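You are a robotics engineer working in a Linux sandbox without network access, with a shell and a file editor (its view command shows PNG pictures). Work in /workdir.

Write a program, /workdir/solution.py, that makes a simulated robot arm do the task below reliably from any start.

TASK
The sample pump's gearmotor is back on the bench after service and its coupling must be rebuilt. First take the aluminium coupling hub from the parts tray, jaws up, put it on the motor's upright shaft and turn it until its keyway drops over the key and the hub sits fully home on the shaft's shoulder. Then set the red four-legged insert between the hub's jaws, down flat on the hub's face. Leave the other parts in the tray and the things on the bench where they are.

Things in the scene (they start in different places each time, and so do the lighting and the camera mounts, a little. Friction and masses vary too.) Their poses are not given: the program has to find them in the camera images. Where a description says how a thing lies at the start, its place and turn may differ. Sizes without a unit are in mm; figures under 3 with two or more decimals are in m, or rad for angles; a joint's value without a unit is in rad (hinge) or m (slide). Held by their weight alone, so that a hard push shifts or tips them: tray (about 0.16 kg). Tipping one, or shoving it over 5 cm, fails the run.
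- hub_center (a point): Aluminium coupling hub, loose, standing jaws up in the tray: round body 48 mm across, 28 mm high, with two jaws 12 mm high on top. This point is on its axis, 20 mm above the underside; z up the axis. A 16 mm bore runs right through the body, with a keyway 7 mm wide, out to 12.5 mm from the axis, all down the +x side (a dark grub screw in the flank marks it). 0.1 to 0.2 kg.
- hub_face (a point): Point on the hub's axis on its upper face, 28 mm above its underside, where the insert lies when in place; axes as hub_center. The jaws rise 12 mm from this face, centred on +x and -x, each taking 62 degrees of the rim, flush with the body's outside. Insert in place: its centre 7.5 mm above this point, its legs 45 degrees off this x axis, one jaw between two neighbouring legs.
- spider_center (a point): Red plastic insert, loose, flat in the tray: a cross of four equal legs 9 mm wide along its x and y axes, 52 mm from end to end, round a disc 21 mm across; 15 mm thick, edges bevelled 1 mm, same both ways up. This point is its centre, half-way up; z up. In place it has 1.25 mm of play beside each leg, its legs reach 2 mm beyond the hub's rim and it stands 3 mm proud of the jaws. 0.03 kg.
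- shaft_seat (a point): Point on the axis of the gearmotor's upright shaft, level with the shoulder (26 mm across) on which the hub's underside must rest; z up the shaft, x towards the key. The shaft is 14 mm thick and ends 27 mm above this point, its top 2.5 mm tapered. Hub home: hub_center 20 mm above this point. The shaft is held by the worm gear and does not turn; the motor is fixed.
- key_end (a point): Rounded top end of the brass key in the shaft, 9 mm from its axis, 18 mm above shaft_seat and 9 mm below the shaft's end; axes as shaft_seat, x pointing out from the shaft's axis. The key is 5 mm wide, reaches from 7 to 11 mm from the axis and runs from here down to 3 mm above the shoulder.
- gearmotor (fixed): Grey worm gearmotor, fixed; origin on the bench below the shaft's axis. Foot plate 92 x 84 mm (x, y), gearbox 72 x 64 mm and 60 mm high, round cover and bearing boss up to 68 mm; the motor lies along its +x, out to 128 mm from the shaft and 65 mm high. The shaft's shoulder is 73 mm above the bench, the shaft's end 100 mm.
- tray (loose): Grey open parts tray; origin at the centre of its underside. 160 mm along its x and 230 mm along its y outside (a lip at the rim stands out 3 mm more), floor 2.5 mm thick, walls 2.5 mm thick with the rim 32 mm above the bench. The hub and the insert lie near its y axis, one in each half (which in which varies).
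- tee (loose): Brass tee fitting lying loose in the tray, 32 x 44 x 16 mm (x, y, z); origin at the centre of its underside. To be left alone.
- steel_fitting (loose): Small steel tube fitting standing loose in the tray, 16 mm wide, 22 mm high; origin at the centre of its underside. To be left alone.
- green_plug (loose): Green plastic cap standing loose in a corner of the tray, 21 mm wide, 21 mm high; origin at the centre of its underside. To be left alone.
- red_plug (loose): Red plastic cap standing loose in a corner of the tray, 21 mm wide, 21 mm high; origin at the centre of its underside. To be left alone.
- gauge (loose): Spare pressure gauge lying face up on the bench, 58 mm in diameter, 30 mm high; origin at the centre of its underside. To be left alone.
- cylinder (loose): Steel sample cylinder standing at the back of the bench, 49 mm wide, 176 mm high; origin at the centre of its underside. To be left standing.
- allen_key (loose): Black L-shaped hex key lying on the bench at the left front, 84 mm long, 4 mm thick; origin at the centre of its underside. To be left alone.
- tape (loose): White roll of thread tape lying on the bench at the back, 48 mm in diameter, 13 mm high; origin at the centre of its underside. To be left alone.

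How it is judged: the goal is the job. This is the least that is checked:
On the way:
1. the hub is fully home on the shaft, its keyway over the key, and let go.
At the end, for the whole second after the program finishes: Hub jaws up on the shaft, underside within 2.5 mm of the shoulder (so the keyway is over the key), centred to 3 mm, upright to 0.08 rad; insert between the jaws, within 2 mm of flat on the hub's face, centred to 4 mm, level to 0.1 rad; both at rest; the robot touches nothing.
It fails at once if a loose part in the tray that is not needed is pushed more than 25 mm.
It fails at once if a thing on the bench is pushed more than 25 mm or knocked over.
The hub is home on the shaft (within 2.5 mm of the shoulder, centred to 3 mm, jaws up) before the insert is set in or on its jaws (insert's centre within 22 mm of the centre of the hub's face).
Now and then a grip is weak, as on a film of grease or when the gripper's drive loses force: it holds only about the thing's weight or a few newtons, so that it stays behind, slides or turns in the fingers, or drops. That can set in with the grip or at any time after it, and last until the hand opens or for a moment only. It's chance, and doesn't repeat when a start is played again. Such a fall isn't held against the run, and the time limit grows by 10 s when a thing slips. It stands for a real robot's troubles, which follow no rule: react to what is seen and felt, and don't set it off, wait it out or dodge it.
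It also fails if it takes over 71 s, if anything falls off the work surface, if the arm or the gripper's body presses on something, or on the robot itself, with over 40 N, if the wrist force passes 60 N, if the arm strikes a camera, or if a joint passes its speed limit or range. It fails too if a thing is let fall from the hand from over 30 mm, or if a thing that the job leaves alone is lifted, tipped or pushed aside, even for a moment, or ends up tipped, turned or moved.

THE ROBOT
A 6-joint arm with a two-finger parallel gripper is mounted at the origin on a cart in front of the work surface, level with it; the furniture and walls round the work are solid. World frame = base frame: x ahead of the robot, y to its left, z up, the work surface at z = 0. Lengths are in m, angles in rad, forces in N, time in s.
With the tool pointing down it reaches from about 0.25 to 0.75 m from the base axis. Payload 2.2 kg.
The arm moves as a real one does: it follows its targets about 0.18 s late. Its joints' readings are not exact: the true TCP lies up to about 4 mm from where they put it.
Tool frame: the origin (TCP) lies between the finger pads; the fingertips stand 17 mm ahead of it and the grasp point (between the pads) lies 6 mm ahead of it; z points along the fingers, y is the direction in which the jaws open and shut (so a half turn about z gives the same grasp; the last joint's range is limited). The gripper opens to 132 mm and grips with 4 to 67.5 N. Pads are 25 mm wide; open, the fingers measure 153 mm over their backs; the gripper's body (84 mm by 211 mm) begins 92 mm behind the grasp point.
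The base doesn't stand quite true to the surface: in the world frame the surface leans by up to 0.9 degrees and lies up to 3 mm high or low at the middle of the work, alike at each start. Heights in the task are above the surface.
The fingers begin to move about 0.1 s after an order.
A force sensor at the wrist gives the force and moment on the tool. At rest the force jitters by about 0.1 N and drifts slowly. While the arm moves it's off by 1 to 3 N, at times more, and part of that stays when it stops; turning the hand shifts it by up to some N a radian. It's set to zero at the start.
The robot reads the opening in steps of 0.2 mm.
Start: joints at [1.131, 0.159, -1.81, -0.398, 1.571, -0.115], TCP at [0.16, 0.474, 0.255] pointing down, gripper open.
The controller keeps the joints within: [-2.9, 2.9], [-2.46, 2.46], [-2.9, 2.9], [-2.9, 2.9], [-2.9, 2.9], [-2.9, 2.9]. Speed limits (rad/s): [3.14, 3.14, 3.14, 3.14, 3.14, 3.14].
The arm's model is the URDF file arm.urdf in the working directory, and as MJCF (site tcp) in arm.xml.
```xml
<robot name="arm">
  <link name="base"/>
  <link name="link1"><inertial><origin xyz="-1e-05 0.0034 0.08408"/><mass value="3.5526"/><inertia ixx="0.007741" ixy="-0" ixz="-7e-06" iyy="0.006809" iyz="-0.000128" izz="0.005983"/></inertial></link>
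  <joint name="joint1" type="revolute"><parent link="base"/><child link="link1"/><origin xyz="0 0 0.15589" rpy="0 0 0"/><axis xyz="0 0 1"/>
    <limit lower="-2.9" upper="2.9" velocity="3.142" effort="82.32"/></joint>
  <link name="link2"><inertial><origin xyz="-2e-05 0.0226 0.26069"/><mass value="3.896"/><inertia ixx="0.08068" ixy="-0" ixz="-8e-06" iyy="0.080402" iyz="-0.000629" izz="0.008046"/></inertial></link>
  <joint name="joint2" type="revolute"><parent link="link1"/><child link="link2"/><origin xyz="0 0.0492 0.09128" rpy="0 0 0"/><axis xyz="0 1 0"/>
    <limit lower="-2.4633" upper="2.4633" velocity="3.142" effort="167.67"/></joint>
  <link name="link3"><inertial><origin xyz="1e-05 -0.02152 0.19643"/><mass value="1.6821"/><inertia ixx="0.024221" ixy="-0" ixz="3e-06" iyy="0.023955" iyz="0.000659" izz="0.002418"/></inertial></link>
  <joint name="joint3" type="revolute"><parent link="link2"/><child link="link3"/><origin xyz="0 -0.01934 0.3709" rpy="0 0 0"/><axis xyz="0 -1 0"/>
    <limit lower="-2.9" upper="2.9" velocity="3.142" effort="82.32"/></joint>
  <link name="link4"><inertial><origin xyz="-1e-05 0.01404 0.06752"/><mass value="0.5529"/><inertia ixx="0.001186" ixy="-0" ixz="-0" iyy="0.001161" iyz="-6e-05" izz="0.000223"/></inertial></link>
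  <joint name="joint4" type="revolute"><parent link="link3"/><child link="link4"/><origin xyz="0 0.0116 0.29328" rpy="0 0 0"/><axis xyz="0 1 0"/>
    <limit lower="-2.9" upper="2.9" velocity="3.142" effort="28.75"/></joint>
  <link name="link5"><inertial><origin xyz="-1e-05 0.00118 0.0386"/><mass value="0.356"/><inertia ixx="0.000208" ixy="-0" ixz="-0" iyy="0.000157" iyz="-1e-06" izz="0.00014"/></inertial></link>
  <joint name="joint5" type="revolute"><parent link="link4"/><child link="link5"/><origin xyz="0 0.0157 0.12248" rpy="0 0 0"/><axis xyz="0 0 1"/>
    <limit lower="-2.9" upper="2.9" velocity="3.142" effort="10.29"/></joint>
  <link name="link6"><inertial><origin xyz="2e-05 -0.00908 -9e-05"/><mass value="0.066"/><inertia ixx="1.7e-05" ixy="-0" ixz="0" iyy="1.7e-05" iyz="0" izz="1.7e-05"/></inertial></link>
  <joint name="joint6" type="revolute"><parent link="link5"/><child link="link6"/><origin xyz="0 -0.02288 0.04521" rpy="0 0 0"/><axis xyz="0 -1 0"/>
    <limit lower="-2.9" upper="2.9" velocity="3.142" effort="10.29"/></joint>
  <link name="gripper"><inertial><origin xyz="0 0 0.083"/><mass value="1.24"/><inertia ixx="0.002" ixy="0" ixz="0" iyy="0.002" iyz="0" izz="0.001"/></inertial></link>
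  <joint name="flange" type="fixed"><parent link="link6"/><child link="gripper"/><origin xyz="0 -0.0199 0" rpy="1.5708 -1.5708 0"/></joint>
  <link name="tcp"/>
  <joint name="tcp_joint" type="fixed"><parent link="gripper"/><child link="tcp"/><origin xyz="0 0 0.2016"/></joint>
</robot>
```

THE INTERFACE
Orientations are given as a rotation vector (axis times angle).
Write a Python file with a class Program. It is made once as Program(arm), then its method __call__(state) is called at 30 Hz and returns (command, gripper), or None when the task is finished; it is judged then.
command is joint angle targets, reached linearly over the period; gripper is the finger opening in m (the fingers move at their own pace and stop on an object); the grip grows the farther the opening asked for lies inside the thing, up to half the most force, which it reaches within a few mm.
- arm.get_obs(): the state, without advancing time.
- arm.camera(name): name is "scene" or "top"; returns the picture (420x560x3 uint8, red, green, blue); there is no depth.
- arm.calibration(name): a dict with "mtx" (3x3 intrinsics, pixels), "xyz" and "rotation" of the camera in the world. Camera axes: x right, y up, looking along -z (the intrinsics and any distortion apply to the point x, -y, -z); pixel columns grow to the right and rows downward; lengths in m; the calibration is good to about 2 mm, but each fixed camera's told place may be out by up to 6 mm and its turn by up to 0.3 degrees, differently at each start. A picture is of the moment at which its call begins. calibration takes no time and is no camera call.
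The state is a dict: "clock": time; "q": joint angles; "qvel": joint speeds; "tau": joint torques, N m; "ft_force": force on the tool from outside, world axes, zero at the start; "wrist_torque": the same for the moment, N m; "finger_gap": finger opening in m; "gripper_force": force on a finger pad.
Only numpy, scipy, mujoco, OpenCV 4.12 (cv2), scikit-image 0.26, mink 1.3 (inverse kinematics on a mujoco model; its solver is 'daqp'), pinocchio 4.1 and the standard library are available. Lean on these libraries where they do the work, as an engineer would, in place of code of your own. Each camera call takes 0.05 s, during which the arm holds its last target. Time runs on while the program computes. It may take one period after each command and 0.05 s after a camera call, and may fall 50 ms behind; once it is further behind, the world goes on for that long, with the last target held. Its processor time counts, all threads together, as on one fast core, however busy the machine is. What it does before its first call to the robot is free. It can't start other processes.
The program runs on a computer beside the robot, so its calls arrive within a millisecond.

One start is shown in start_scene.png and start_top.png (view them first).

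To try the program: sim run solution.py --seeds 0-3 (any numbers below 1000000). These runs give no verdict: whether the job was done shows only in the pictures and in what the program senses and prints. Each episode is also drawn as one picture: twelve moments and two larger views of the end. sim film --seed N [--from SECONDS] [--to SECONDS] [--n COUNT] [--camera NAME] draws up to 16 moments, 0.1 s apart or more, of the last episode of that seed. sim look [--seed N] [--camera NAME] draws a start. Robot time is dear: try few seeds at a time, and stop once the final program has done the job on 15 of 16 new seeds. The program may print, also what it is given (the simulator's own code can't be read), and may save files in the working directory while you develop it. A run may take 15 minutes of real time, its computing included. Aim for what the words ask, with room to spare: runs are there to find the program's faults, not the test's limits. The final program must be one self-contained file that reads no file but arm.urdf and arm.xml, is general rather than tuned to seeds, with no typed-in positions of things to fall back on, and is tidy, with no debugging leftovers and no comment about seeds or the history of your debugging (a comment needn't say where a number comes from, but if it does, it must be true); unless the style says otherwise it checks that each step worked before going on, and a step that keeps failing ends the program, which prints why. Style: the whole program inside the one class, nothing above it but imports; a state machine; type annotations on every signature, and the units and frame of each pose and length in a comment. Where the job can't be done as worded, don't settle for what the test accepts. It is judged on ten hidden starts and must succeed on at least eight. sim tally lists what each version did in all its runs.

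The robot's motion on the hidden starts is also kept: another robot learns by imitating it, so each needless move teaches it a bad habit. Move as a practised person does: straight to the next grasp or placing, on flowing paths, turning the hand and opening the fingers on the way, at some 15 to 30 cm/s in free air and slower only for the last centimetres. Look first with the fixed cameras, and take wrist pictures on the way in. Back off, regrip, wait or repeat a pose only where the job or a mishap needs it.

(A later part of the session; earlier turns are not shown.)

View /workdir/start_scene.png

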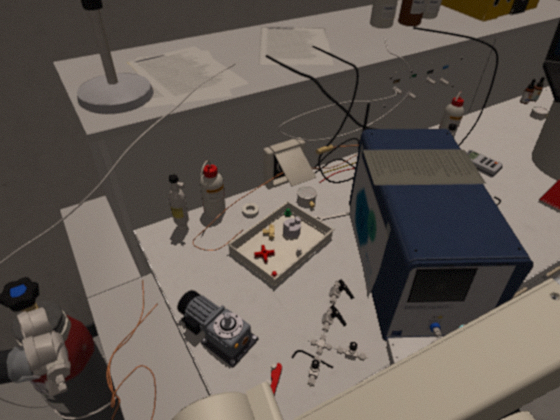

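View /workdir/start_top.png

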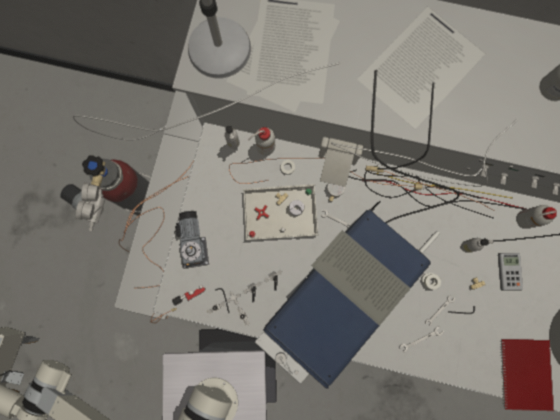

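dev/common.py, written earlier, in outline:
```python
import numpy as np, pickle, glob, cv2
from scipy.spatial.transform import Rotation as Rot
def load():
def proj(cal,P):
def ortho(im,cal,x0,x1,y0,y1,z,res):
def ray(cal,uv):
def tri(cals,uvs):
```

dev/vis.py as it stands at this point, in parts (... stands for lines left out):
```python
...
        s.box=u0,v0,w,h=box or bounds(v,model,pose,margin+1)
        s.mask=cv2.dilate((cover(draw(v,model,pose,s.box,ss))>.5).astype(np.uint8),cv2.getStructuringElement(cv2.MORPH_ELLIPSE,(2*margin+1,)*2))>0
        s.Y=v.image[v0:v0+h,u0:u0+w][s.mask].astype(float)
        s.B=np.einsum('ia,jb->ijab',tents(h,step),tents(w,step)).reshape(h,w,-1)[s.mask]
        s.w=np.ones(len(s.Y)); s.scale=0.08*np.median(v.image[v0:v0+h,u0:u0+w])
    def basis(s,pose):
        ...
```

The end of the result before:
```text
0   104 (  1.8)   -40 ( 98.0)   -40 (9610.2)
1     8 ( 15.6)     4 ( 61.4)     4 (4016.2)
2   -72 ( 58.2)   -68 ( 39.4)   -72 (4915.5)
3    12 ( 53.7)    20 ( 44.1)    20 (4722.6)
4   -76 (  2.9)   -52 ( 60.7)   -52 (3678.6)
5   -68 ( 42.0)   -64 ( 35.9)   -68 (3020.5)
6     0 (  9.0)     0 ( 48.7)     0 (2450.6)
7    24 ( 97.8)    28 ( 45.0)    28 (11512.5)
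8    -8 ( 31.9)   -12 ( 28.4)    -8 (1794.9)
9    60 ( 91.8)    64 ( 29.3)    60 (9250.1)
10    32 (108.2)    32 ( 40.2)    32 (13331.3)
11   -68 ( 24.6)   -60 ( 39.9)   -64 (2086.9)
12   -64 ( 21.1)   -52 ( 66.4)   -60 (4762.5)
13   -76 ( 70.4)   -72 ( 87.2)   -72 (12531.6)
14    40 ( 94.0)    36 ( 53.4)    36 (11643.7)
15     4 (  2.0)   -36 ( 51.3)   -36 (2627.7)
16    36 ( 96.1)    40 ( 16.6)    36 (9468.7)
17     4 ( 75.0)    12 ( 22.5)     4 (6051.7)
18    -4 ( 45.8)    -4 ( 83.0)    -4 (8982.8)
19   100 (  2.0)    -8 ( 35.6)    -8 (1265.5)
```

```bash
cd /workdir; cat > solution.py <<'E'
from __future__ import annotations

import enum
from collections import Counter, deque
from collections.abc import Callable, Generator, Sequence
from typing import Any, NamedTuple

import cv2
import mink
import mujoco
import numpy as np
from scipy.optimize import least_squares
from scipy.spatial.transform import Rotation


class Program:
    """Rebuilds the gearmotor's coupling: the hub onto the keyed shaft, then the insert into its jaws.

    The parts are found by fitting drawn models of them to both fixed cameras' pictures. On the way
    to the tray the scene camera also sights the fingers, which ties the cameras to the arm. The
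    last millimetres of each fit are made by feel.

    Frames and units. Unless a comment says otherwise, lengths are in m, angles in rad, forces in N,
    moments in N m and times in s, all in the bench frame: the world frame tilted so that the work
    surface is z = 0. A pose is (x, y, z, yaw) in that frame. A part's pose is that of the centre of
    its underside. The hand's pose is that of the point between the fingertips, pointing straight
    down, with the yaw of the tool's x axis. Shapes (lists of Slab) are in mm in their own frame.
    """

    class State(enum.Enum):
        SURVEY = enum.auto()
        TAKE_HUB = enum.auto()
        MOUNT_HUB = enum.auto()
        TAKE_INSERT = enum.auto()
        SET_INSERT = enum.auto()
        INSPECT = enum.auto()
        LOOK_AGAIN = enum.auto()
        DONE = enum.auto()

    class Failure(Exception):
        """The job can't go on."""

    class Mishap(Exception):
        """A step went wrong in a way that a fresh look may mend."""

    class Slab(NamedTuple):
        bottom: float  # mm, shape's frame
        top: float  # mm, shape's frame
        rings: list[np.ndarray]  # outlines, mm, shape's frame; anticlockwise, holes clockwise
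        material: int = 0  # slabs of one material share their colours

    class View(NamedTuple):
        image: np.ndarray  # RGB, float
        matrix: np.ndarray  # 3 x 4, bench frame (m) to pixels
        eye: np.ndarray  # camera's centre, m, bench frame

    class Match(NamedTuple):
        pose: np.ndarray  # m and rad, bench frame
        cost: float  # robust misfit summed over the pixels compared
        box: tuple[int, int, int, int]  # left, top, width, height, pixels
        mask: np.ndarray  # the pixels of the box that were compared
        seen: np.ndarray  # their colours in the picture
        drawn: np.ndarray  # their colours in the model

    class Sighting(NamedTuple):
        camera: int
        pixel: np.ndarray
        sigma: float  # pixels
        point: np.ndarray  # m, bench frame; x and y count only where there is no landmark
        landmark: int = -1  # row of self.landmarks that holds the point's unknown x and y

    SCENE, TOP = 0, 1
    CAMERAS = ("scene", "top")
    PERIOD = 1 / 30  # s

    # The work surface as the arm's joint readings put it, measured by touch; world frame.
    BENCH_TILT = (0.0085, 0.0105, 0.0)  # rotation vector, rad
    BENCH_ORIGIN = (0.0, 0.0, 0.0056)  # m

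    # Heights above the bench, m.
    TRAY_FLOOR = 0.0025
    SHOULDER = 0.073
    KEY_END = 0.091
    SHAFT_END = 0.100
    HUB_FACE = SHOULDER + 0.028
    JAW_TOP = HUB_FACE + 0.012

    # Sizes across the grip, and the fingertips' heights above the gripped part's underside, m.
    HUB_WIDTH, HUB_GRIP_HEIGHT = 0.048, 0.008
    INSERT_WIDTH, INSERT_GRIP_HEIGHT = 0.052, 0.003

    # The hand, m, along the tool's z axis.
    TIP_AHEAD_OF_TCP = 0.017
    BODY_ABOVE_TIPS = 0.103
    SENSOR_ABOVE_TIPS = 0.2186

    FINGER_PLAY = 0.006  # m, beside each open finger
    SQUEEZE = 0.012  # m, how far inside a part the opening is asked for
    SPEED = 0.28  # m/s
    ACCELERATION = 0.6  # m/s^2
    TURN_RATE = 1.5  # rad/s
    WRIST_RANGE = 2.8  # rad, the last joint is kept within this
    TOUCH_FORCE = 3.5  # N
    PRESS_FORCE = 10.0  # N
    KNOCK_FORCE = 12.0  # N
    MAX_MISHAPS = 4

    def __init__(self, arm: Any) -> None:
        cv2.setNumThreads(1)
        self.arm = arm
        model = mujoco.MjModel.from_xml_path("arm.xml")
        self.commanded = mink.Configuration(model)
        self.measured = mink.Configuration(model)
        self.reach_task = mink.FrameTask("tcp", "site", position_cost=1.0, orientation_cost=0.5)
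        self.bench = Rotation.from_rotvec(self.BENCH_TILT).as_matrix()  # bench axes in the world
        self.shapes = self._make_shapes()
        self.handlers = {
            self.State.SURVEY: self._survey,
            self.State.TAKE_HUB: self._take_hub,
            self.State.MOUNT_HUB: self._mount_hub,
            self.State.TAKE_INSERT: self._take_insert,
            self.State.SET_INSERT: self._set_insert,
            self.State.INSPECT: self._inspect,
            self.State.LOOK_AGAIN: self._look_again,
        }
        self.state = self.State.SURVEY
        self.steps = self._run()
        self.mishaps = Counter()

        self.obs = arm.get_obs()
        self.commanded.update(self.obs["q"])
        self.hand = self._hand_pose(self.obs["q"])  # measured pose
        self.target = self.hand.copy()  # commanded pose of the hand
        self.lookout = self.hand.copy()  # a pose of the hand that leaves both cameras' view free
        self.opening = self.obs["finger_gap"]  # commanded, m
        self.loads = deque(maxlen=12)  # latest wrist forces and moments, bench axes
        self.tare = np.zeros(6)  # the same, just before a press
        self.touching = False
        self.held_width = 0.0  # m, of the part in the hand; 0 if there is none
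        self.held = np.zeros(4)  # that part's pose in the hand's frame (z up)

        self.calibrations = [arm.calibration(name) for name in self.CAMERAS]
        self.corrections = np.zeros((2, 6))  # each camera's shift (m) and rotation vector (rad)
        self.pictures: list[np.ndarray] = []  # the latest with the arm at the lookout
        self.sightings: list[Program.Sighting] = []
        self.landmarks = np.zeros((0, 4))  # poses, refined together with the cameras
        self.rows: dict[str, int] = {}  # each part's current row of self.landmarks
        self.obstacles: list[tuple[int, np.ndarray, float]] = []  # camera, outline (pixels), height
        self.tray = np.zeros(4)  # pose
        self.mounted: np.ndarray | None = None  # the hub's pose once it is on the shaft

    def __call__(self, state: dict[str, Any]) -> tuple[np.ndarray, float] | None:
        self.obs = state
        self.hand = self._hand_pose(state["q"])
        self.loads.append(np.r_[state["ft_force"] @ self.bench, state["wrist_torque"] @ self.bench])
        try:
            next(self.steps)
        except StopIteration:
            return None
        return self._joints(self.target), self.opening

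    # ---------------------------------------------------------------- state machine

    def _run(self) -> Generator[None, None, None]:
        """Runs each state's handler, which yields once a period and returns the next state."""
        try:
            while self.state is not self.State.DONE:
                try:
                    self.state = yield from self.handlers[self.state]()
                except self.Mishap as mishap:
                    self._note(str(mishap))
                    self.state = self.State.LOOK_AGAIN
            print(f"{self.obs['clock']:.1f} s: the hub is home and the insert lies in its jaws")
        except self.Failure as failure:
            print(f"{self.obs['clock']:.1f} s: stopped in {self.state.name}: {failure}")

    def _note(self, mishap: str) -> None:
        """Reports a mishap and gives up on a state that keeps having them."""
        print(f"{self.obs['clock']:.1f} s: {self.state.name}: {mishap}")
        self.mishaps[self.state] += 1
        if self.mishaps[self.state] >= self.MAX_MISHAPS:
            raise self.Failure("this step keeps failing")

    def _survey(self) -> Generator[None, None, State]:
        self._take_pictures()
        self._find_shaft()
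        self._find_insert()
        self._find_tray_and_hub()
        self._find_tall_things()
        yield
        return self.State.TAKE_HUB

    def _take_hub(self) -> Generator[None, None, State]:
        turn = self._wrap(self._where("shaft")[3] - self._where("hub")[3])
        yaws = np.radians(np.arange(-180, 180, 5))
        yaw, _ = self._choose_grip("hub", self.HUB_WIDTH, self.HUB_GRIP_HEIGHT, yaws, turn, 2 * np.pi)
        yield from self._reach("hub", self.HUB_WIDTH, self.HUB_GRIP_HEIGHT, yaw, sight=True)
        yield from self._grip("hub", self.HUB_WIDTH)
        return self.State.MOUNT_HUB

    def _mount_hub(self) -> Generator[None, None, State]:
        shaft = self._where("shaft")
        yield from self._carry(np.r_[shaft[:2], self.SHAFT_END + 0.005, shaft[3]], 2 * np.pi)
        ledges = (self.SHAFT_END, self.KEY_END, self.SHOULDER)
        for _ in range(self.MAX_MISHAPS + 2):
            height = yield from self._press(ledges)
            if height < self.SHOULDER + 0.002:
                break
            if height > self.SHAFT_END - 0.004:
                self._note("the bore missed the shaft")
                contact = self._contact_point()
                yield from self._hop(np.r_[0.003 * contact / np.linalg.norm(contact), 0, 0])
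            elif not (yield from self._turn_onto_key()):
                break
        self.mounted = self._part_pose(self.hand)
        self.mounted[2] = self.SHOULDER
        yield from self._let_go()
        return self.State.TAKE_INSERT

    def _take_insert(self) -> Generator[None, None, State]:
        insert = self._where("insert")
        turn = self.mounted[3] + np.pi / 4 - insert[3]
        yaws = self._wrap(insert[3] + np.arange(4) * np.pi / 2)
        yaw, _ = self._choose_grip("insert", self.INSERT_WIDTH, self.INSERT_GRIP_HEIGHT, yaws, turn, np.pi / 2)
        yield from self._reach("insert", self.INSERT_WIDTH, self.INSERT_GRIP_HEIGHT, yaw, sight=False)
        self._check_hub()
        yield from self._grip("insert", self.INSERT_WIDTH)
        self.held[3] = 0.0
        return self.State.SET_INSERT

    def _set_insert(self) -> Generator[None, None, State]:
        above = np.r_[self.mounted[:2], self.JAW_TOP + 0.005, self.mounted[3] + np.pi / 4]
        yield from self._carry(above, np.pi / 2)
        height = yield from self._press((self.JAW_TOP, self.HUB_FACE))
        yield from self._let_go()
        return self.State.INSPECT

    def _inspect(self) -> Generator[None, None, State]:
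        yield from self._travel(lambda: self.target * [1, 1, 0, 1] + [0, 0, self.JAW_TOP + 0.06, 0], 0.0)
        yield from self._settle(0.005)
        return self.State.DONE

    def _look_again(self) -> Generator[None, None, State]:
        raise self.Failure("todo")
        yield

    def _check_hub(self) -> None:
        pass

    # ---------------------------------------------------------------- handling

    def _choose_grip(self, part: str, width: float, grip_height: float, yaws: np.ndarray,
                     turn: float, symmetry: float) -> tuple[float, float]:
        """Picks from `yaws` the hand's yaw with room round it and little turning; also gives the room (m).

        `turn` is how far the part must be turned to be placed, give or take whole `symmetry` turns.
        """
        pose = self._where(part)
        points = self._obstacle_points() - np.r_[pose[:2], pose[2] + grip_height]
        reach = width / 2 + self.FINGER_PLAY
        wrist_now = self._wrist_angle(self.target)
        options = []
        for yaw in yaws:
            local = np.abs(self._turned(points[:, :2], -yaw))
            fingers = np.maximum(np.abs(local - [0, reach + 0.005]) - [0.013, 0.0055], 0)
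            body = np.maximum(local - [0.060, 0.106], 0)
            room = min(np.hypot(*fingers[points[:, 2] > -0.003].T).min(initial=1.0),
                       np.hypot(*body[points[:, 2] > self.BODY_ABOVE_TIPS - 0.005].T).min(initial=1.0))
            taking = self._wrist_angle(np.r_[pose[:3], yaw])
            placing_yaw = self._placing_yaw(np.r_[pose[:3], yaw], np.r_[self._where("shaft")[:3], yaw + turn], symmetry)
            placing = self._wrist_angle(np.r_[self._where("shaft")[:3], placing_yaw])
            turning = abs(taking - wrist_now) + abs(placing - taking)
            if abs(taking) < self.WRIST_RANGE:
                cramped = max(abs(placing) - 2.1, 0)
                options.append((turning + 10 * cramped - 600 * min(room, 0.012), yaw, room))
        return min(options)[1:]

    def _placing_yaw(self, start: np.ndarray, goal: np.ndarray, symmetry: float) -> float:
        """The hand's yaw at `goal`, give or take `symmetry`, that turns the wrist least from `start`."""
        yaws = goal[3] + symmetry * np.arange(-8, 9)
        wrist = self._wrist_angle(goal) + goal[3] - yaws
        excess = np.maximum(np.abs(wrist) - self.WRIST_RANGE, 0)
        return float(yaws[np.argmin(np.abs(wrist - self._wrist_angle(start)) + 100 * excess)])

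    def _reach(self, part: str, width: float, grip_height: float, yaw: float,
               sight: bool) -> Generator[None, None, None]:
        """Brings the open fingers down round a part, with `sight` refining the cameras on the way."""
        self.opening = width + 2 * self.FINGER_PLAY

        def goal() -> np.ndarray:
            return np.r_[self._where(part)[:3], yaw] + [0, 0, grip_height, 0]

        distances = [0.36, 0.25, 0.14, 0.07] if sight else []  # m, hand to part, for the sightings
        for _ in self._travel(goal, max(self.JAW_TOP + 0.02, goal()[2] + 0.06)):
            if distances and np.linalg.norm(self.hand[:3] - goal()[:3]) < distances[0]:
                distances.pop(0)
                self._sight_fingers()
            yield
        yield from self._settle(0.004, goal)

    def _grip(self, part: str, width: float) -> Generator[None, None, None]:
        """Closes on a part and checks the opening and the force."""
        while True:
            deadline = self.obs["clock"] + 0.9
            while self.obs["gripper_force"] < 25 and self.obs["clock"] < deadline:
                self.opening = max(self.opening - 0.08 * self.PERIOD, width - self.SQUEEZE)
                yield
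            self.opening = width - self.SQUEEZE
            if abs(self.obs["finger_gap"] - width) > 0.0025:
                yield from self._open(width)
                raise self.Mishap(f"the fingers did not close on the {part}")
            if self.obs["gripper_force"] >= 25:
                break
            self._note("the grip is weak")
            yield from self._open(width)
        pose = self._where(part)
        along_pads = self._turned(pose[:2] - self.hand[:2], -self.hand[3])[0]
        self.held = np.r_[along_pads, 0, pose[2:] - self.hand[2:]]
        self.held_width = width

    def _carry(self, pose: np.ndarray, symmetry: float) -> Generator[None, None, None]:
        """Takes the held part to `pose`, give or take `symmetry` in yaw, and arrives sinking slowly."""
        goal = self._hand_for(pose)
        yaw = self._placing_yaw(self.target, goal, symmetry)
        goal = self._hand_for(pose + [0, 0, 0, yaw - goal[3]])
        yield from self._travel(lambda: goal, goal[2] + 0.04, end_speed=0.02)
        self.tare = np.mean(list(self.loads)[-4:], axis=0)
        self.touching = False

    def _press(self, ledges: Sequence[float]) -> Generator[None, None, float]:
        """Lowers the held part until it stalls, slowly near the `ledges` (heights); gives its height."""
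        heights = deque(maxlen=10)
        while True:
            height = self._part_pose(self.hand)[2]
            ahead = self._part_pose(self.target)[2]
            near = any(ledge - 0.002 < ahead < ledge + 0.004 for ledge in ledges) or ahead < min(ledges)
            push = self._give_way(0.015 if near else 0.03)
            heights.append(height)
            if push < 0.6 * self.PRESS_FORCE:
                heights.clear()
            wait = 3 if height < min(ledges) + 0.001 else heights.maxlen
            if len(heights) >= wait and heights[0] - height < 0.0004 or height < min(ledges) - 0.002:
                return height
            yield

    def _give_way(self, speed: float) -> float:
        """One period of sinking at up to `speed` (m/s), yielding to the load; gives the upward force."""
        self._check_held()
        force = (self.loads[-1] - self.tare)[:3]
        if force[2] > self.TOUCH_FORCE and not self.touching:
            self.target[2] = max(self.target[2], self.hand[2] - 0.001)
        self.touching = force[2] > (0.5 if self.touching else 1.0) * self.TOUCH_FORCE
        self.target[2] -= speed * np.clip(1 - force[2] / self.PRESS_FORCE, -1, 1) * self.PERIOD
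        side = np.linalg.norm(force[:2])
        if side > 1.5:
            self.target[:2] += force[:2] / side * min(0.001 * (side - 1.5), 0.008) * self.PERIOD
        return force[2]

    def _load_on_part(self) -> np.ndarray:
        """The force, and its moment about the centre of the held part's underside, averaged briefly."""
        load = np.mean(list(self.loads)[-6:], axis=0) - self.tare
        lever = self._part_pose(self.hand)[:3] - self.hand[:3] - [0, 0, self.SENSOR_ABOVE_TIPS]
        return np.r_[load[:3], load[3:] - np.cross(lever, load[:3])]

    def _contact_point(self) -> np.ndarray:
        """Where the held part rests on something: x and y from its axis, m, bench axes."""
        load = self._load_on_part()
        return np.array([-load[4], load[3]]) / load[2]

    def _hop(self, shift: np.ndarray) -> Generator[None, None, None]:
        """Lifts the held part just clear and moves it by `shift` (a difference of poses)."""
        goal = self._hand_for(self._part_pose(self.hand) + shift + [0, 0, 0.008, 0])
        yield from self._travel(lambda: goal, 0.0, guarded=False)
        yield from self._settle(0.001)
        self.tare = np.mean(list(self.loads)[-4:], axis=0)
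        self.touching = False

    def _turn_onto_key(self) -> Generator[None, None, bool]:
        """Turns the hub, pressed lightly on the key; true once it drops, false if the key holds it."""
        start = self._part_pose(self.hand)
        side = np.copysign(1.0, self._load_on_part()[5])
        wrist = self._wrist_angle(self.hand)
        limits = (wrist - self.WRIST_RANGE, wrist + self.WRIST_RANGE)
        for turn in np.clip([0.55 * side, -0.55 * side, np.copysign(3.7, wrist)], *limits):
            while abs(left := start[3] + turn - self._part_pose(self.target)[3]) > 1e-6:
                step = np.clip(left, -0.4 * self.PERIOD, 0.4 * self.PERIOD)
                self.target = self._hand_for(self._part_pose(self.target) + [0, 0, 0, step])
                self._give_way(0.015)
                dropped = self._part_pose(self.hand)[2] < start[2] - 0.0025
                if dropped or abs(self._load_on_part()[5]) > 0.35:
                    back = self.hand[3] - self.target[3]
                    self.target = self._hand_for(self._part_pose(self.target) + [0, 0, 0, back])
                    return dropped
                yield
        return False

    def _check_held(self) -> None:
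        if self.held_width and self.obs["finger_gap"] < self.held_width - 0.005:
            self.held_width = 0.0
            raise self.Mishap("the part slipped out of the fingers")

    def _let_go(self) -> Generator[None, None, None]:
        width, self.held_width = self.held_width, 0.0
        self.target = self.hand.copy()
        yield from self._open(width)

    def _open(self, width: float) -> Generator[None, None, None]:
        """Opens the fingers clear of a part `width` (m) wide."""
        self.opening = width + 2 * self.FINGER_PLAY
        deadline = self.obs["clock"] + 1.0
        while self.obs["finger_gap"] < self.opening - 0.004 and self.obs["clock"] < deadline:
            yield

    # ---------------------------------------------------------------- motion

    def _travel(self, goal: Callable[[], np.ndarray], height: float, end_speed: float = 0.0,
                guarded: bool = True) -> Generator[None, None, None]:
        """Moves the hand up, across at `height` or more and down to `goal()`, which may shift a little."""
        planned = goal()
        path = self._path(self.target, planned, height)
        steps = np.maximum(np.linalg.norm(np.diff(path[:, :3], axis=0), axis=1),
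                           np.abs(np.diff(path[:, 3])) * self.SPEED / self.TURN_RATE)
        done = np.cumsum(steps) - steps / 2
        left = steps.sum() - done
        braking = np.sqrt(end_speed ** 2 + 2 * self.ACCELERATION * left * (0.25 + np.minimum(left / 0.2, 0.5)))
        speeds = np.minimum(np.minimum(np.sqrt(2 * self.ACCELERATION * done), braking), self.SPEED)
        times = np.r_[0, np.cumsum(steps / np.maximum(speeds, 1e-3))]
        elapsed, clock, shift = 0.0, self.obs["clock"], np.zeros(4)
        while elapsed < times[-1]:
            self._check_held()
            if guarded and np.linalg.norm((self.loads[-1] - self.loads[0])[:3]) > self.KNOCK_FORCE \
                    and np.linalg.norm(self.loads[-1][:3]) > np.linalg.norm(self.loads[0][:3]):
                self.target = self.hand.copy()
                raise self.Mishap("the hand ran into something")
            elapsed += np.clip(self.obs["clock"] - clock, self.PERIOD, 0.1)
            clock = self.obs["clock"]
            shift += 0.3 * (goal() - planned - shift)
            self.target = np.array([np.interp(elapsed, times, axis) for axis in path.T]) + shift
            yield

    @staticmethod
    def _path(start: np.ndarray, goal: np.ndarray, height: float) -> np.ndarray:
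        """Poses along a rounded arch from `start` to `goal`, turning while it moves across."""
        span = np.linalg.norm(goal[:2] - start[:2])
        u = np.linspace(0, 1, 30)[:, None]
        if span < 0.01:
            return start + u * (goal - start)
        corners = [start[:3], np.r_[goal[:2], height], goal[:3]]
        if start[2] < height:
            corners.insert(1, np.r_[start[:2], height])
        points = [start[:3]]
        for before, corner, after in zip(corners, corners[1:], corners[2:]):
            entry, leave = (corner + (end - corner) * min(0.07 / np.linalg.norm(end - corner), 0.5)
                            for end in (before, after))
            points += [*(points[-1] + u[1:] * (entry - points[-1])),
                       *((1 - u[1:]) ** 2 * entry + 2 * u[1:] * (1 - u[1:]) * corner + u[1:] ** 2 * leave)]
        points = np.array([*points, *(points[-1] + u[1:] * (goal[:3] - points[-1]))])
        across = np.linalg.norm(points[:, :2] - start[:2], axis=1) / span
        return np.c_[points, start[3] + (goal[3] - start[3]) * across ** 2 * (3 - 2 * across)]

    def _settle(self, tolerance: float,
                goal: Callable[[], np.ndarray] | None = None) -> Generator[None, None, None]:
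        """Waits, briefly, until the hand has caught up with its target to within `tolerance` (m)."""
        deadline = self.obs["clock"] + 0.7
        if goal:
            self.target = goal()
        while np.linalg.norm(self.hand[:3] - self.target[:3]) > tolerance and self.obs["clock"] < deadline:
            yield

    def _joints(self, pose: np.ndarray) -> np.ndarray:
        """Joint angles that put the hand at `pose`."""
        axes = self.bench @ Rotation.from_euler("xz", [np.pi, pose[3]]).as_matrix()
        tcp = self.bench @ (pose[:3] + [0, 0, self.TIP_AHEAD_OF_TCP]) + self.BENCH_ORIGIN
        self.reach_task.set_target(mink.SE3.from_rotation_and_translation(mink.SO3.from_matrix(axes), tcp))
        for _ in range(3):
            step = mink.solve_ik(self.commanded, [self.reach_task], 1.0, "daqp", damping=1e-9)
            self.commanded.integrate_inplace(step, 1.0)
        return self.commanded.q.copy()

    def _hand_pose(self, joints: np.ndarray) -> np.ndarray:
        """The hand's pose at these joint angles; its yaw runs on past a half turn as the wrist does."""
        self.measured.update(joints)
        tool = self.measured.get_transform_frame_to_world("tcp", "site").as_matrix()
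        tips = (tool[:3, 3] + self.TIP_AHEAD_OF_TCP * tool[:3, 2] - self.BENCH_ORIGIN) @ self.bench
        x_axis = tool[:3, 0] @ self.bench
        rough = joints[0] - joints[5]
        return np.r_[tips, rough + self._wrap(np.arctan2(x_axis[1], x_axis[0]) - rough)]

    @staticmethod
    def _wrist_angle(pose: np.ndarray) -> float:
        """The last joint's angle with the hand at `pose`; the hand lies 57 mm beside the arm's plane."""
        return np.arctan2(pose[1], pose[0]) - np.arcsin(0.057 / np.hypot(*pose[:2])) - pose[3]

    def _part_pose(self, hand: np.ndarray) -> np.ndarray:
        """The held part's pose with the hand at the pose `hand`."""
        return hand + np.r_[self._turned(self.held[:2], hand[3]), self.held[2:]]

    def _hand_for(self, part: np.ndarray) -> np.ndarray:
        """The hand's pose with the held part at the pose `part`."""
        return part - np.r_[self._turned(self.held[:2], part[3] - self.held[3]), self.held[2:]]

    # ---------------------------------------------------------------- finding things

    def _take_pictures(self) -> None:
        self.pictures = [self.arm.camera(name).astype(np.float32) for name in self.CAMERAS]

    def _find_shaft(self) -> None:
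        """Finds the gearmotor's shaft and the side that its key is on."""
        cover = [self.Slab(59, 60, [self._arc(33)], 3), *self.shapes["shaft"]]
        shades = [(0.6, 0), (-1, -1), (0.3, -0.3), (-0.1, -0.1)]
        pose, score = self._search(self._view(self.TOP), cover, np.array([0.5, 0, 0, 0]), 0.068, 0.4, [0], shades,
                                   bonus=self._within_reach, cell=0.003, margin=0)
        if score < 0.4:
            raise self.Failure("the gearmotor is not to be seen")
        matches = []
        for camera in (self.SCENE, self.TOP):
            view = self._view(camera)
            near, _ = self._search(view, cover, pose, 0.068, 0.02, [0], shades, cell=0.0015, margin=0)
            matches.append(self._fit(view, self.shapes["shaft"], near, axes=(0, 1), margin=2))
        yaws = np.radians(np.arange(0, 360, 20))
        rough = yaws[self._key_evidence(self.TOP, matches[self.TOP], yaws).argmax()]
        yaws = rough + np.radians(np.arange(-21, 22, 3))
        evidence = sum(self._key_evidence(camera, match, yaws) for camera, match in enumerate(matches))
        if evidence.max() < 25:
            raise self.Failure("the shaft's key is not to be seen")
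        self._add_landmark("shaft", [match.pose for match in matches], 0.07, yaws[evidence.argmax()])

    def _key_evidence(self, camera: int, shaft: Match, yaws: np.ndarray) -> np.ndarray:
        """For each yaw, how well a brass key explains the colour that the plain shaft's fit left over."""
        view = self._view(camera)
        left_over = shaft.seen - shaft.drawn * (shaft.seen.sum(1) / shaft.drawn.sum(1))[:, None]
        yellow = left_over[:, 0] - left_over[:, 2]
        yellow /= 1.48 * np.median(np.abs(yellow))
        key, stem = self.shapes["key"]
        evidence = []
        for yaw in yaws:
            behind = self._turned(view.eye[:2] - shaft.pose[:2], -yaw)[0] < 0
            layers = self._draw(view, [key, stem] if behind else [stem, key], np.r_[shaft.pose[:3], yaw], shaft.box)
            brass = layers[shaft.mask][:, :2] @ [1.0, 0.5]
            evidence.append(max(brass @ yellow, 0) ** 2 / (brass @ brass + 0.02))
        return np.array(evidence)

    def _find_insert(self) -> None:
        shape, yaws = self.shapes["insert"], np.radians(np.arange(0, 90, 15))
        pose, score = self._search(self._view(self.TOP), shape, np.array([0.5, 0, self.TRAY_FLOOR, 0]), 0.015, 0.4,
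                                   yaws, feature="red", bonus=self._within_reach, cell=0.003, margin=4)
        if score < 0.64:
            raise self.Failure("the insert is not to be seen")
        poses = []
        for camera in (self.SCENE, self.TOP):
            view = self._view(camera)
            near, _ = self._search(view, shape, pose, 0.015, 0.02, [pose[3]], feature="red", margin=4)
            poses.append(self._fit(view, shape, near).pose)
        self._add_landmark("insert", poses, 0.012, (poses[0][3] + poses[1][3]) / 2)

    def _find_tray_and_hub(self) -> None:
        """Finds the tray round the insert, the hub in its other half and the parts to keep clear of."""
        scene, top = self._view(self.SCENE), self._view(self.TOP)
        insert = self._where("insert")

        def apart(xy: np.ndarray, pose: np.ndarray, least: float, most: float = np.inf) -> np.ndarray:
            distance = np.linalg.norm(xy - pose[:2], axis=-1)
            return -9.0 * ((distance < least) | (distance > most))

        green, _ = self._search(top, self.shapes["plug"], insert, 0.02, 0.21, [0], feature="green", cell=0.003,
                                bonus=lambda xy, _: apart(xy, insert, 0.045, 0.21))
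        red, _ = self._search(top, self.shapes["plug"], insert, 0.02, 0.21, [0], feature="red", cell=0.003, margin=4,
                              bonus=lambda xy, _: apart(xy, insert, 0.045, 0.21) + apart(xy, green, 0.1, 0.26))

        def layout(xy: np.ndarray, yaw: float) -> np.ndarray:
            """Favours trays with the plugs in corners and the insert near the y axis in one half."""
            *plugs, middle = (np.abs(self._turned(pose[:2] - xy, -yaw)) for pose in (green, red, insert))
            off_corner = sum(np.minimum(((plug - [0.062, 0.097]) ** 2).sum(-1) / 0.02 ** 2, 2) for plug in plugs)
            return -0.2 * off_corner - 9.0 * (np.abs(middle - [0, 0.06]) > 0.035).any(-1)

        tray, _ = self._search(scene, self.shapes["tray"], insert * [1, 1, 0, 0], 0.016, 0.1,
                               np.radians(np.arange(-90, 90, 4)), [(0, -0.8), (0, 0)], bonus=layout, cell=0.004, margin=1)
        self.tray = tray = self._fit(scene, self.shapes["tray"], tray, margin=2, patch=60, fine=2).pose
        floor = tray + [0, 0, self.TRAY_FLOOR, 0]

        def within(xy: np.ndarray, y: float, half_sizes: tuple[float, float]) -> np.ndarray:
            """Rules out all but a rectangle about (0, y); m, tray's frame."""
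            return -9.0 * (np.abs(self._turned(xy - tray[:2], -tray[3]) - [0, y]) > half_sizes).any(-1)

        half = -np.copysign(0.06, self._turned(insert[:2] - tray[:2], -tray[3])[1])
        hub, score = self._search_hub(scene, floor, 0.11, lambda xy, _: within(xy, half, (0.035, 0.032)))
        if score < 0.45:
            raise self.Failure("the hub is not to be seen in the tray")
        self._measure_hub(hub)

        def free(xy: np.ndarray, _: float) -> np.ndarray:
            return within(xy, 0, (0.068, 0.08)) + apart(xy, hub, 0.045) + apart(xy, insert, 0.04)

        tee, _ = self._search(scene, self.shapes["tee"], floor, 0.012, 0.11, np.radians(np.arange(0, 360, 20)),
                              feature="yellow", bonus=free, cell=0.003)
        fitting, _ = self._search(scene, self.shapes["fitting"], floor, 0.015, 0.11, [0], [(-0.2, -0.7)], margin=3,
                                  bonus=lambda xy, yaw: free(xy, yaw) + apart(xy, tee, 0.036))
        for name, pose in (("tray", tray), ("tee", tee), ("fitting", fitting), ("plug", green), ("plug", red)):
            self._add_obstacle(scene, self.shapes[name][-1], pose)

    def _search_hub(self, view: View, around: np.ndarray, radius: float,
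                    bonus: Callable[[np.ndarray, float], np.ndarray] | None = None) -> tuple[np.ndarray, float]:
        """The upright hub's rough pose within `radius` (m) of the pose `around`, and its score."""
        return self._search(view, self.shapes["hub"], around, 0.028, radius, np.arange(8) * np.pi / 8,
                            [(0, -0.7), (-0.7, -0.7)], bonus=bonus)

    def _measure_hub(self, rough: np.ndarray) -> None:
        """Fits the hub in both pictures and decides which of its jaws has the keyway."""
        views, shape = [self._view(camera) for camera in (self.SCENE, self.TOP)], self.shapes["hub"]
        rough = self._fit(views[self.SCENE], shape, rough).pose
        sides = [[self._fit(view, shape, rough + [0, 0, 0, turn], around=rough) for view in views]
                 for turn in (0, np.pi)]
        scene, top = min(sides, key=lambda matches: matches[0].cost + matches[1].cost)
        self._add_landmark("hub", [scene.pose, top.pose], 0.025, 0.7 * scene.pose[3] + 0.3 * top.pose[3])

    def _find_tall_things(self) -> None:
        """Outlines the gearmotor and the blue instrument, which the gripper's body has to miss."""
        top, body = self._view(self.TOP), self.shapes["motor"]
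        motor, _ = self._search(top, body, self._where("shaft"), 0.06, 0.004, np.radians(np.arange(0, 360, 10)),
                                [(-1, -1)], cell=0.004, margin=3)
        self._add_obstacle(top, body[0], motor)
        red, green, blue = np.moveaxis(cv2.GaussianBlur(top.image, (0, 0), 1.0) + 4, -1, 0)
        patches = cv2.morphologyEx((blue > 1.12 * np.maximum(red, green)).astype(np.uint8),
                                   cv2.MORPH_OPEN, np.ones((15, 15), np.uint8))
        if patches.any():
            hull = cv2.convexHull(cv2.findNonZero(patches))[:, 0]
            self.obstacles.append((self.TOP, self._dotted(hull.astype(float)), 0.26))

    def _add_obstacle(self, view: View, slab: Slab, pose: np.ndarray) -> None:
        """Keeps a slab's last outline in pixels, so that it follows the camera's later corrections."""
        camera = int(np.argmin([np.linalg.norm(view.eye - told["xyz"]) for told in self.calibrations]))
        rim = self._placed(self._dotted(slab.rings[-1]), slab.top, pose)
        self.obstacles.append((camera, self._project(view, rim), rim[0, 2]))

    def _obstacle_points(self) -> np.ndarray:
        """Points (m, bench frame) along the top edges of what the hand must not touch."""
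        points = [self._placed(self._arc(24), 1000 * self.JAW_TOP, self._where("shaft"))] if self.mounted is not None else []
        for camera, pixels, height in self.obstacles:
            view = self._view(camera)
            rays = np.c_[pixels, np.ones(len(pixels))] @ np.linalg.inv(view.matrix[:, :3]).T
            points.append(view.eye + rays * (height - view.eye[2]) / rays[:, 2:])
        return np.vstack(points)

    @staticmethod
    def _within_reach(xy: np.ndarray, _: float) -> np.ndarray:
        return -9.0 * (np.abs(np.linalg.norm(xy, axis=-1) - 0.5) > 0.28)

    # ---------------------------------------------------------------- tying the cameras to the arm

    def _where(self, part: str) -> np.ndarray:
        """The pose in which a part was last seen; the shaft's has the key's yaw and z = 0."""
        return self.landmarks[self.rows[part]].copy()

    def _add_landmark(self, part: str, poses: Sequence[np.ndarray], height: float, yaw: float) -> None:
        """Records a part from its pose in each camera; its visible features lie `height` (m) up its axis."""
        self.rows[part] = row = len(self.landmarks)
        self.landmarks = np.vstack([self.landmarks, np.r_[poses[0][:3], self._wrap(yaw)]])
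        for camera, pose in enumerate(poses):
            point = pose[:3] + [0, 0, height]
            self.sightings.append(self.Sighting(camera, self._project(self._view(camera), point), 0.15, point, row))
        self._adjust()

    def _sight_fingers(self) -> None:
        """Finds the empty fingers in the scene camera, at a place known from the joints."""
        obs = self.arm.get_obs()
        view = self._view(self.SCENE, self.arm.camera("scene").astype(np.float32))
        hand = self._hand_pose(obs["q"])
        if not ((corner := self._project(view, hand[:3])) < np.subtract(view.image.shape[1::-1], 30)).all() or corner.min() < 30:
            return
        near_side = np.copysign(1.0, self._turned(view.eye[:2] - hand[:2], -hand[3])[1])
        shape = self._fingers(1000 * obs["finger_gap"], near_side)
        match = self._fit(view, shape, hand, axes=(0, 1), patch=14, up_to=36,
                          hidden_by=self.shapes["gripper"], backdrop=self.pictures[self.SCENE])
        if match is not None and match.cost < 0.6 * len(match.seen):
            self.sightings.append(self.Sighting(self.SCENE, self._project(view, match.pose[:3]), 0.25, hand[:3]))
            self._adjust()

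    def _adjust(self) -> None:
        """Corrects both cameras' poses and the landmarks' places to agree with all the sightings."""
        cameras, pixels, sigmas, points, rows = (np.array(column) for column in zip(*self.sightings))
        spread = np.repeat([0.004, 0.004], 3)  # m and rad, of the cameras' told poses about the arm's

        def residuals(x: np.ndarray) -> np.ndarray:
            points[rows >= 0, :2] = x[12:].reshape(-1, 2)[rows[rows >= 0]]
            errors = np.zeros_like(pixels)
            for camera, correction in enumerate(x[:12].reshape(2, 6)):
                mine = cameras == camera
                errors[mine] = self._project(self._view(camera, correction=correction), points[mine]) - pixels[mine]
            return np.r_[(errors / sigmas[:, None]).ravel(), (x[:12].reshape(2, 6) / spread).ravel()]

        start = np.r_[self.corrections.ravel(), self.landmarks[:, :2].ravel()]
        x = least_squares(residuals, start, loss="soft_l1", f_scale=2.0, max_nfev=5).x
        self.corrections = x[:12].reshape(2, 6)
        self.landmarks[:, :2] = x[12:].reshape(-1, 2)

    def _view(self, camera: int, image: np.ndarray | None = None, correction: np.ndarray | None = None) -> View:
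        """A camera's picture, by default the lookout's, with the camera's corrected projection."""
        told = self.calibrations[camera]
        correction = self.corrections[camera] if correction is None else correction
        axes = cv2.Rodrigues(correction[3:])[0] @ self.bench.T @ cv2.Rodrigues(told["rotation"])[0] * [1, -1, -1]
        eye = (told["xyz"] - self.BENCH_ORIGIN) @ self.bench + correction[:3]
        matrix = told["mtx"] @ np.column_stack([axes.T, -eye @ axes])
        return self.View(self.pictures[camera] if image is None else image, matrix, eye)

    # ---------------------------------------------------------------- matching shapes to pictures

    def _search(self, view: View, shape: list[Slab], around: np.ndarray, height: float, radius: float,
                yaws: Sequence[float], shades: Sequence[tuple[float, float]] = ((1, 1),), feature: str = "grey",
                bonus: Callable[[np.ndarray, float], np.ndarray] | None = None,
                cell: float = 0.002, margin: int = 2) -> tuple[np.ndarray, float]:
        """The pose within `radius` (m) of `around` in which a shape correlates best, and the score.

        The picture is resampled to `cell` (m) on the plane `height` (m) up the shape. `shades` gives
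        each material's top and sides against the background; `bonus(xy, yaw)` is added to the score.
        """
        extent = max(np.abs(ring).sum(1).clip(max=np.hypot(*ring.T)).max() / 1000
                     + 1.2 * max(abs(slab.bottom / 1000 - height), abs(slab.top / 1000 - height))
                     for slab in shape for ring in slab.rings)
        half, cells = int(extent / cell) + margin + 2, int(radius / cell)
        plan = self._plan_view(view, around[:3] + [0, 0, height], half + cells, cell)
        values, noise = self._feature(plan.image, feature)
        values -= values.mean()
        offsets = np.arange(-cells, cells + 1) * cell
        xy = np.stack(np.meshgrid(around[0] + offsets, around[1] - offsets), axis=-1)
        shades = np.float32(shades)
        scores = []
        for yaw in yaws:
            layers = self._draw(plan, shape, np.r_[around[:3], yaw], (cells, cells, 2 * half + 1, 2 * half + 1), 2)
            weights = self._grown(self._coverage(layers) > 0.3, margin).astype(np.float32)
            weights /= weights.sum()
            template = layers[..., 0::4] @ shades[:, 0] + layers[..., 1::4] @ shades[:, 1]
            template -= (template * weights).sum()
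            template *= weights / np.sqrt((template ** 2 * weights).sum())
            product, mean, square = (cv2.matchTemplate(image, kernel, cv2.TM_CCORR) for image, kernel in
                                     ((values, template), (values, weights), (values ** 2, weights)))
            scores.append(product / np.sqrt(np.maximum(square - mean ** 2, 0) + noise ** 2)
                          + (bonus(xy, yaw) if bonus else 0))
        turn, row, column = np.unravel_index(np.argmax(scores), np.shape(scores))
        return np.r_[xy[row, column], around[2], yaws[turn]], float(scores[turn][row, column])

    def _plan_view(self, view: View, centre: np.ndarray, half: int, cell: float) -> View:
        """The view turned to look straight down, `half` cells each way from `centre` (m, bench frame)."""
        depth, foot = (view.eye[2] - centre[2]) / cell, (view.eye[:2] - centre[:2]) / cell
        square = np.array([[depth, 0, half + foot[0]], [0, depth, half - foot[1]], [0, 0, 1]]) * [1, -1, -1]
        image = cv2.warpPerspective(view.image, square @ np.linalg.inv(view.matrix[:, :3]), (2 * half + 1,) * 2,
                                    borderMode=cv2.BORDER_REPLICATE)
        return self.View(image, np.column_stack([square, -square @ view.eye]), view.eye)

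    @staticmethod
    def _feature(image: np.ndarray, name: str) -> tuple[np.ndarray, float]:
        """One channel that depends little on the lighting's strength, and the contrast below which it is noise."""
        red, green, blue = np.moveaxis(image + 8, -1, 0)
        if name == "red":
            return 3 * np.clip(0.8 - np.maximum(green, blue) / red, 0, 0.35), 0.1
        if name == "green":
            return 3 * np.clip(0.95 - np.maximum(red, blue) / green, 0, 0.3), 0.05
        if name == "yellow":
            return 2 * np.minimum(np.log(green / blue), 1), 0.05
        return np.log(red + green + blue), 0.05

    def _fit(self, view: View, shape: list[Slab], pose: np.ndarray, axes: Sequence[int] = (0, 1, 3),
             margin: int = 3, patch: int = 9, fine: int = 4, around: np.ndarray | None = None, up_to: float = np.inf,
             hidden_by: list[Slab] | None = None, backdrop: np.ndarray | None = None) -> Match | None:
        """Refines the `axes` of a shape's pose by Gauss-Newton, solving for its colours at each step.

        Compares the pixels within `margin` of the shape's part below `up_to` (mm) at the pose `around`
        (by default `pose`), less those `hidden_by` another shape; gives None if too few remain. The
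        background is a blend of colours `patch` pixels apart, plus the `backdrop` picture if given.
        """
        pose, axes = pose.copy(), list(axes)
        around = pose if around is None else around
        part = [slab._replace(top=min(slab.top, up_to)) for slab in shape if slab.bottom < up_to]
        box = left, upper, width, height = self._bounds(view, part, around, margin + 1)
        window = np.s_[upper:upper + height, left:left + width]
        mask = self._grown(self._coverage(self._draw(view, part, around, box, fine)) > 0.5, margin)
        if hidden_by:
            mask &= self._coverage(self._draw(view, hidden_by, around, box, 1)) < 0.02
        if mask.sum() < 100:
            return None
        seen = view.image[window][mask].astype(float)
        ground = np.einsum("ia,jb->ijab", self._tents(height, patch), self._tents(width, patch))[mask]
        ground = np.c_[np.ones(len(seen)), ground.reshape(len(seen), -1)]
        if backdrop is not None:
            ground = np.c_[ground, backdrop[window][mask] / 30]
        materials = 1 + max(slab.material for slab in shape)
        ridge = np.diag(np.r_[np.tile([1e-3, 1e-3, 0.1, 0.1], materials), 1e-3, np.full(ground.shape[1] - 1, 0.1)])
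        tolerance = 0.08 * np.median(view.image[window])
        probes = np.diag([0.001, 0.001, 0.001, 0.05])[axes]  # m and rad

        def basis(at: np.ndarray) -> np.ndarray:
            layers = self._draw(view, shape, at, box, fine)[mask]
            return np.c_[layers, ground * (1 - self._coverage(layers))[:, None]]

        weights, step = np.ones((len(seen), 1)), np.ones(len(axes))
        for steps_left in reversed(range(8)):
            design = basis(pose)
            for _ in range(2):
                solver = np.linalg.solve((design * weights).T @ design + ridge, (design * weights).T)
                colours = solver @ seen
                error = seen - design @ colours
                misfit = (error ** 2).mean(1, keepdims=True) / tolerance ** 2
                weights = 1 / (1 + misfit)
            if not steps_left or np.abs(step).max() < 0.08:
                break
            slopes = [(basis(pose + probe) - basis(pose - probe)) @ colours / 2 for probe in probes]
            jacobian = np.array([((slope - design @ (solver @ slope)) * weights ** 0.5).ravel() for slope in slopes])
            step = np.clip(1.3 * np.linalg.lstsq(jacobian.T, (error * weights ** 0.5).ravel())[0], -3, 3)
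            pose += step @ probes
        return self.Match(pose, float(np.log1p(misfit).sum()), box, mask, seen, seen - error)

    def _draw(self, view: View, shape: list[Slab], pose: np.ndarray, box: tuple[int, int, int, int],
              fine: int = 4) -> np.ndarray:
        """Paints the slabs in order, `fine` times oversampled, and blurs them as the cameras do.

        Gives four layers a material over the `box`: how much of each pixel its tops cover, how much
        its sides do, and the latter times the x and the y of the sides' normals.
        """
        left, upper, width, height = box
        labels = np.zeros((height * fine, width * fine), np.uint8)
        for slab in shape:
            first_label, caps, walls = 1 + 13 * slab.material, [], []
            for ring in slab.rings:
                foot, head = self._placed(ring, slab.bottom, pose), self._placed(ring, slab.top, pose)
                pixels = (self._project(view, np.stack([foot, head])) - [left - 0.5, upper - 0.5]) * fine - 0.5
                low, high = np.round(16 * pixels).astype(np.int32)
                after = np.arange(1, len(ring) + 1) % len(ring)
                normals = (foot[after] - foot)[:, 1::-1] * [1, -1]
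                to_eye = (view.eye - (foot + foot[after]) / 2)[:, :2]
                sectors = np.round(np.arctan2(normals[:, 1], normals[:, 0]) * 6 / np.pi).astype(int) % 12
                quads, distances = np.stack([low, low[after], high[after], high], axis=1), np.hypot(*to_eye.T)
                walls += [(distances[i], quads[i], sectors[i]) for i in np.flatnonzero((normals * to_eye).sum(1) > 0)]
                caps.append(high)
            for _, quad, sector in sorted(walls, key=lambda wall: -wall[0]):
                cv2.fillConvexPoly(labels, quad, int(first_label + sector), shift=4)
            cv2.fillPoly(labels, caps, first_label + 12, shift=4)
        angles = np.arange(12) * np.pi / 6
        shading = np.vstack([np.column_stack([0 * angles, 1 + 0 * angles, np.cos(angles), np.sin(angles)]), [1, 0, 0, 0]])
        labels, layers = cv2.merge([labels] * 4), []
        for material in range(1 + max(slab.material for slab in shape)):
            table = np.zeros((1, 256, 4), np.float32)
            table[0, 1 + 13 * material:14 + 13 * material] = shading
            sharp = cv2.resize(cv2.LUT(labels, table), (width, height), interpolation=cv2.INTER_AREA)
            layers.append(cv2.GaussianBlur(sharp, (0, 0), 0.75))
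        return np.dstack(layers)

    def _bounds(self, view: View, shape: list[Slab], pose: np.ndarray, margin: int) -> tuple[int, int, int, int]:
        """Left, top, width and height, in pixels, of the box round a shape."""
        pixels = self._project(view, np.vstack([self._placed(ring, z, pose) for slab in shape
                                                for ring in slab.rings for z in (slab.bottom, slab.top)]))
        size = np.array(view.image.shape[1::-1])
        low = np.clip(np.floor(pixels.min(0)) - margin, 0, size - 2).astype(int)
        high = np.clip(np.ceil(pixels.max(0)) + margin + 1, low + 2, size).astype(int)
        return (*low, *(high - low))

    @staticmethod
    def _coverage(layers: np.ndarray) -> np.ndarray:
        return (layers[..., 0::4] + layers[..., 1::4]).sum(-1)

    @staticmethod
    def _grown(mask: np.ndarray, pixels: int) -> np.ndarray:
        disc = cv2.getStructuringElement(cv2.MORPH_ELLIPSE, (2 * pixels + 1,) * 2)
        return cv2.dilate(mask.astype(np.uint8), disc) > 0

    @staticmethod
    def _tents(length: int, spacing: int) -> np.ndarray:
        """Linear interpolation weights over `length` pixels for knots about `spacing` pixels apart."""
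        knots = max(2, round(length / spacing) + 1)
        return np.maximum(1 - np.abs(np.linspace(0, knots - 1, length)[:, None] - np.arange(knots)), 0)

    @staticmethod
    def _project(view: View, points: np.ndarray) -> np.ndarray:
        """Pixels of points (m, bench frame)."""
        rays = points @ view.matrix[:, :3].T + view.matrix[:, 3]
        return rays[..., :2] / rays[..., 2:]

    # ---------------------------------------------------------------- shapes (mm, own frames)

    def _make_shapes(self) -> dict[str, list[Slab]]:
        slab, arc, box = self.Slab, self._arc, self._box
        bore = np.vstack([arc(8.2, 25, 335, 12), [(12.5, -3.5), (12.5, 3.5)]])[::-1]
        jaw = np.vstack([arc(24, -31, 31, 6), arc(13.8, 20.4, -20.4, 3)])
        leg = np.array([(9.5, -4.5), (26, -4.5), (26, 4.5), (9.5, 4.5), (7.4, 7.4)])
        inside = box(-77.5, 77.5, 112.5)
        tee = np.array([(-16, -22), (0, -22), (0, -8), (16, -8), (16, 8), (0, 8), (0, 22), (-16, 22.0)])
        motor = np.array([(-40, -36), (128, -36), (128, 36), (-40, 36.0)])
        stem = arc(7, count=12)
        return {
            "hub": [slab(0.8, 16.5, [arc(24), bore]), slab(11.5, 16.5, [box(23.5, 24.3, 2.7)], 1),
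                    slab(16.5, 27.7, [arc(24), bore]), slab(27.7, 39.7, [jaw, -jaw])],
            "insert": [slab(0, 15, [np.vstack([self._turned(leg, k * np.pi / 2) for k in range(4)])])],
            "shaft": [slab(60, 63.5, [arc(29.7)]), slab(63.5, 68, [arc(20.5)]), slab(68, 69, [arc(17)], 1),
                      slab(69, 73, [arc(13)], 2), slab(73, 97.5, [stem], 2), slab(97.5, 100, [0.83 * stem], 2)],
            "key": [slab(76, 90, [box(7, 11, 2.4)]), slab(76, 97.5, [stem], 1)],
            "motor": [slab(10, 66, [motor])],
            "tray": [slab(2.4, 2.5, [inside], 1), slab(0, 30, [box(-80, 80, 115), inside[::-1]]),
                     slab(30, 32, [box(-83, 83, 118), inside[::-1]])],
            "tee": [slab(0, 16, [tee])],
            "fitting": [slab(0, 21, [arc(7.5, count=12)])],
            "plug": [slab(0, 21, [arc(10.5, count=12)])],
            "gripper": [slab(98, 200, [box(-30, 30, 108)]), slab(88, 140, [box(-66, -20, 26)])],
        }

    def _fingers(self, gap: float, near_side: float) -> list[Slab]:
        """The fingers in the hand's frame, `gap` (mm) apart, the one on the y side `near_side` painted last."""
        pad, back = (self._box(-half_width, half_width, (outer - inner) / 2) + [0, (gap + inner + outer) / 2]
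                     for half_width, inner, outer in ((12, 1, 4), (13, 4, 9.5)))
        return [self.Slab(0, 60, [-near_side * back]), self.Slab(1, 55, [-near_side * pad, near_side * pad], 1),
                self.Slab(0, 60, [near_side * back])]

    def _placed(self, ring: np.ndarray, z: float, pose: np.ndarray) -> np.ndarray:
        """Points (m, bench frame) of an outline at the height `z` (both mm) of a shape at `pose`."""
        return np.column_stack([self._turned(ring, pose[3]), np.full(len(ring), z)]) / 1000 + pose[:3]

    @staticmethod
    def _arc(radius: float, start: float = 0, end: float = 360, count: int = 24) -> np.ndarray:
        """Points on a circle, from `start` to `end` in degrees."""
        angles = np.radians(np.linspace(start, end, count, endpoint=end - start < 360))
        return radius * np.column_stack([np.cos(angles), np.sin(angles)])

    @staticmethod
    def _box(x_from: float, x_to: float, half_y: float) -> np.ndarray:
        return np.array([(x_from, -half_y), (x_to, -half_y), (x_to, half_y), (x_from, half_y)], float)

    @staticmethod
    def _dotted(ring: np.ndarray) -> np.ndarray:
        """An outline with points no more than 3 of its units apart."""
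        return np.vstack([np.linspace(a, b, int(np.linalg.norm(b - a) / 3) + 1, endpoint=False)
                          for a, b in zip(ring, np.roll(ring, -1, axis=0))])

    @staticmethod
    def _turned(xy: np.ndarray, yaw: float) -> np.ndarray:
        return xy @ np.array([[np.cos(yaw), np.sin(yaw)], [-np.sin(yaw), np.cos(yaw)]])

    @staticmethod
    def _wrap(angle: float | np.ndarray) -> float | np.ndarray:
        return (angle + np.pi) % (2 * np.pi) - np.pi
E
cat > dev/t_survey.py <<'E'
import sys,time; sys.path[:0]=['dev','.']
from common import *
import solution
np.set_printoptions(precision=1,suppress=True,linewidth=200)
class Arm:
    def __init__(s,d): s.d=d
    def get_obs(s): return s.d['st']
    def camera(s,n): return s.d[n][0]
    def calibration(s,n): return s.d[n+'_cal']
T=[]
for i,d in enumerate(load()):
    P=solution.Program(Arm(d)); sc=[]; o=P._search
    def srch(*a,**k):
        r=o(*a,**k); sc.append(r[1]); return r
    P._search=srch
    t=time.process_time(); next(P._survey()); t=time.process_time()-t
    W=P._where; y,room=P._choose_grip('hub',P.HUB_WIDTH,P.HUB_GRIP_HEIGHT,np.radians(np.arange(-180,180,5)),P._wrap(W('shaft')[3]-W('hub')[3]),2*np.pi)
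    P.mounted=W('shaft'); P.target=np.r_[W('shaft')[:3],y+P._wrap(W('shaft')[3]-W('hub')[3])]
    y2,room2=P._choose_grip('insert',P.INSERT_WIDTH,P.INSERT_GRIP_HEIGHT,P._wrap(W('insert')[3]+np.arange(4)*np.pi/2),W('shaft')[3]+np.pi/4-W('insert')[3],np.pi/2)
    print(i,f'{t:.2f}s',' '.join(f'{s:.2f}' for s in sc),'key,hub',np.degrees([W('shaft')[3],W('hub')[3]]),'grips',np.degrees([y,y2]),'room',np.array([room,room2])*1e3)
    v=P._view(1); pv=P._plan_view(v,np.r_[.54,-.14,.02],190,.0014); im=np.clip(pv.image*1.2,0,255).astype(np.uint8).copy()
    px=lambda p:P._project(pv,np.c_[p[:,:2],np.full(len(p),.02)]).round().astype(np.int32)
    for p in px(P._obstacle_points()): cv2.circle(im,p,0,(0,0,255))
    for n,yy,w in(('hub',y,48),('insert',y2,52)):
        po=np.r_[W(n)[:3],yy]
        for r in (P._box(-13,13,5.5)+[0,w/2+11],P._box(-13,13,5.5)-[0,w/2+11],P._box(-59,27,106)): cv2.polylines(im,[px(P._placed(r,0,po))],True,(0,160,0) if n=='hub' else (255,0,255))
    T.append(im)
T+=[T[0]*0]*(-len(T)%5)
for k in range(0,len(T),20): cv2.imwrite(f'/tmp/a{k//20}.png',np.vstack([np.hstack(T[i:i+5]) for i in range(k,min(k+20,len(T)),5)])[...,::-1])
E
OMP_NUM_THREADS=1 python dev/t_survey.py
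```

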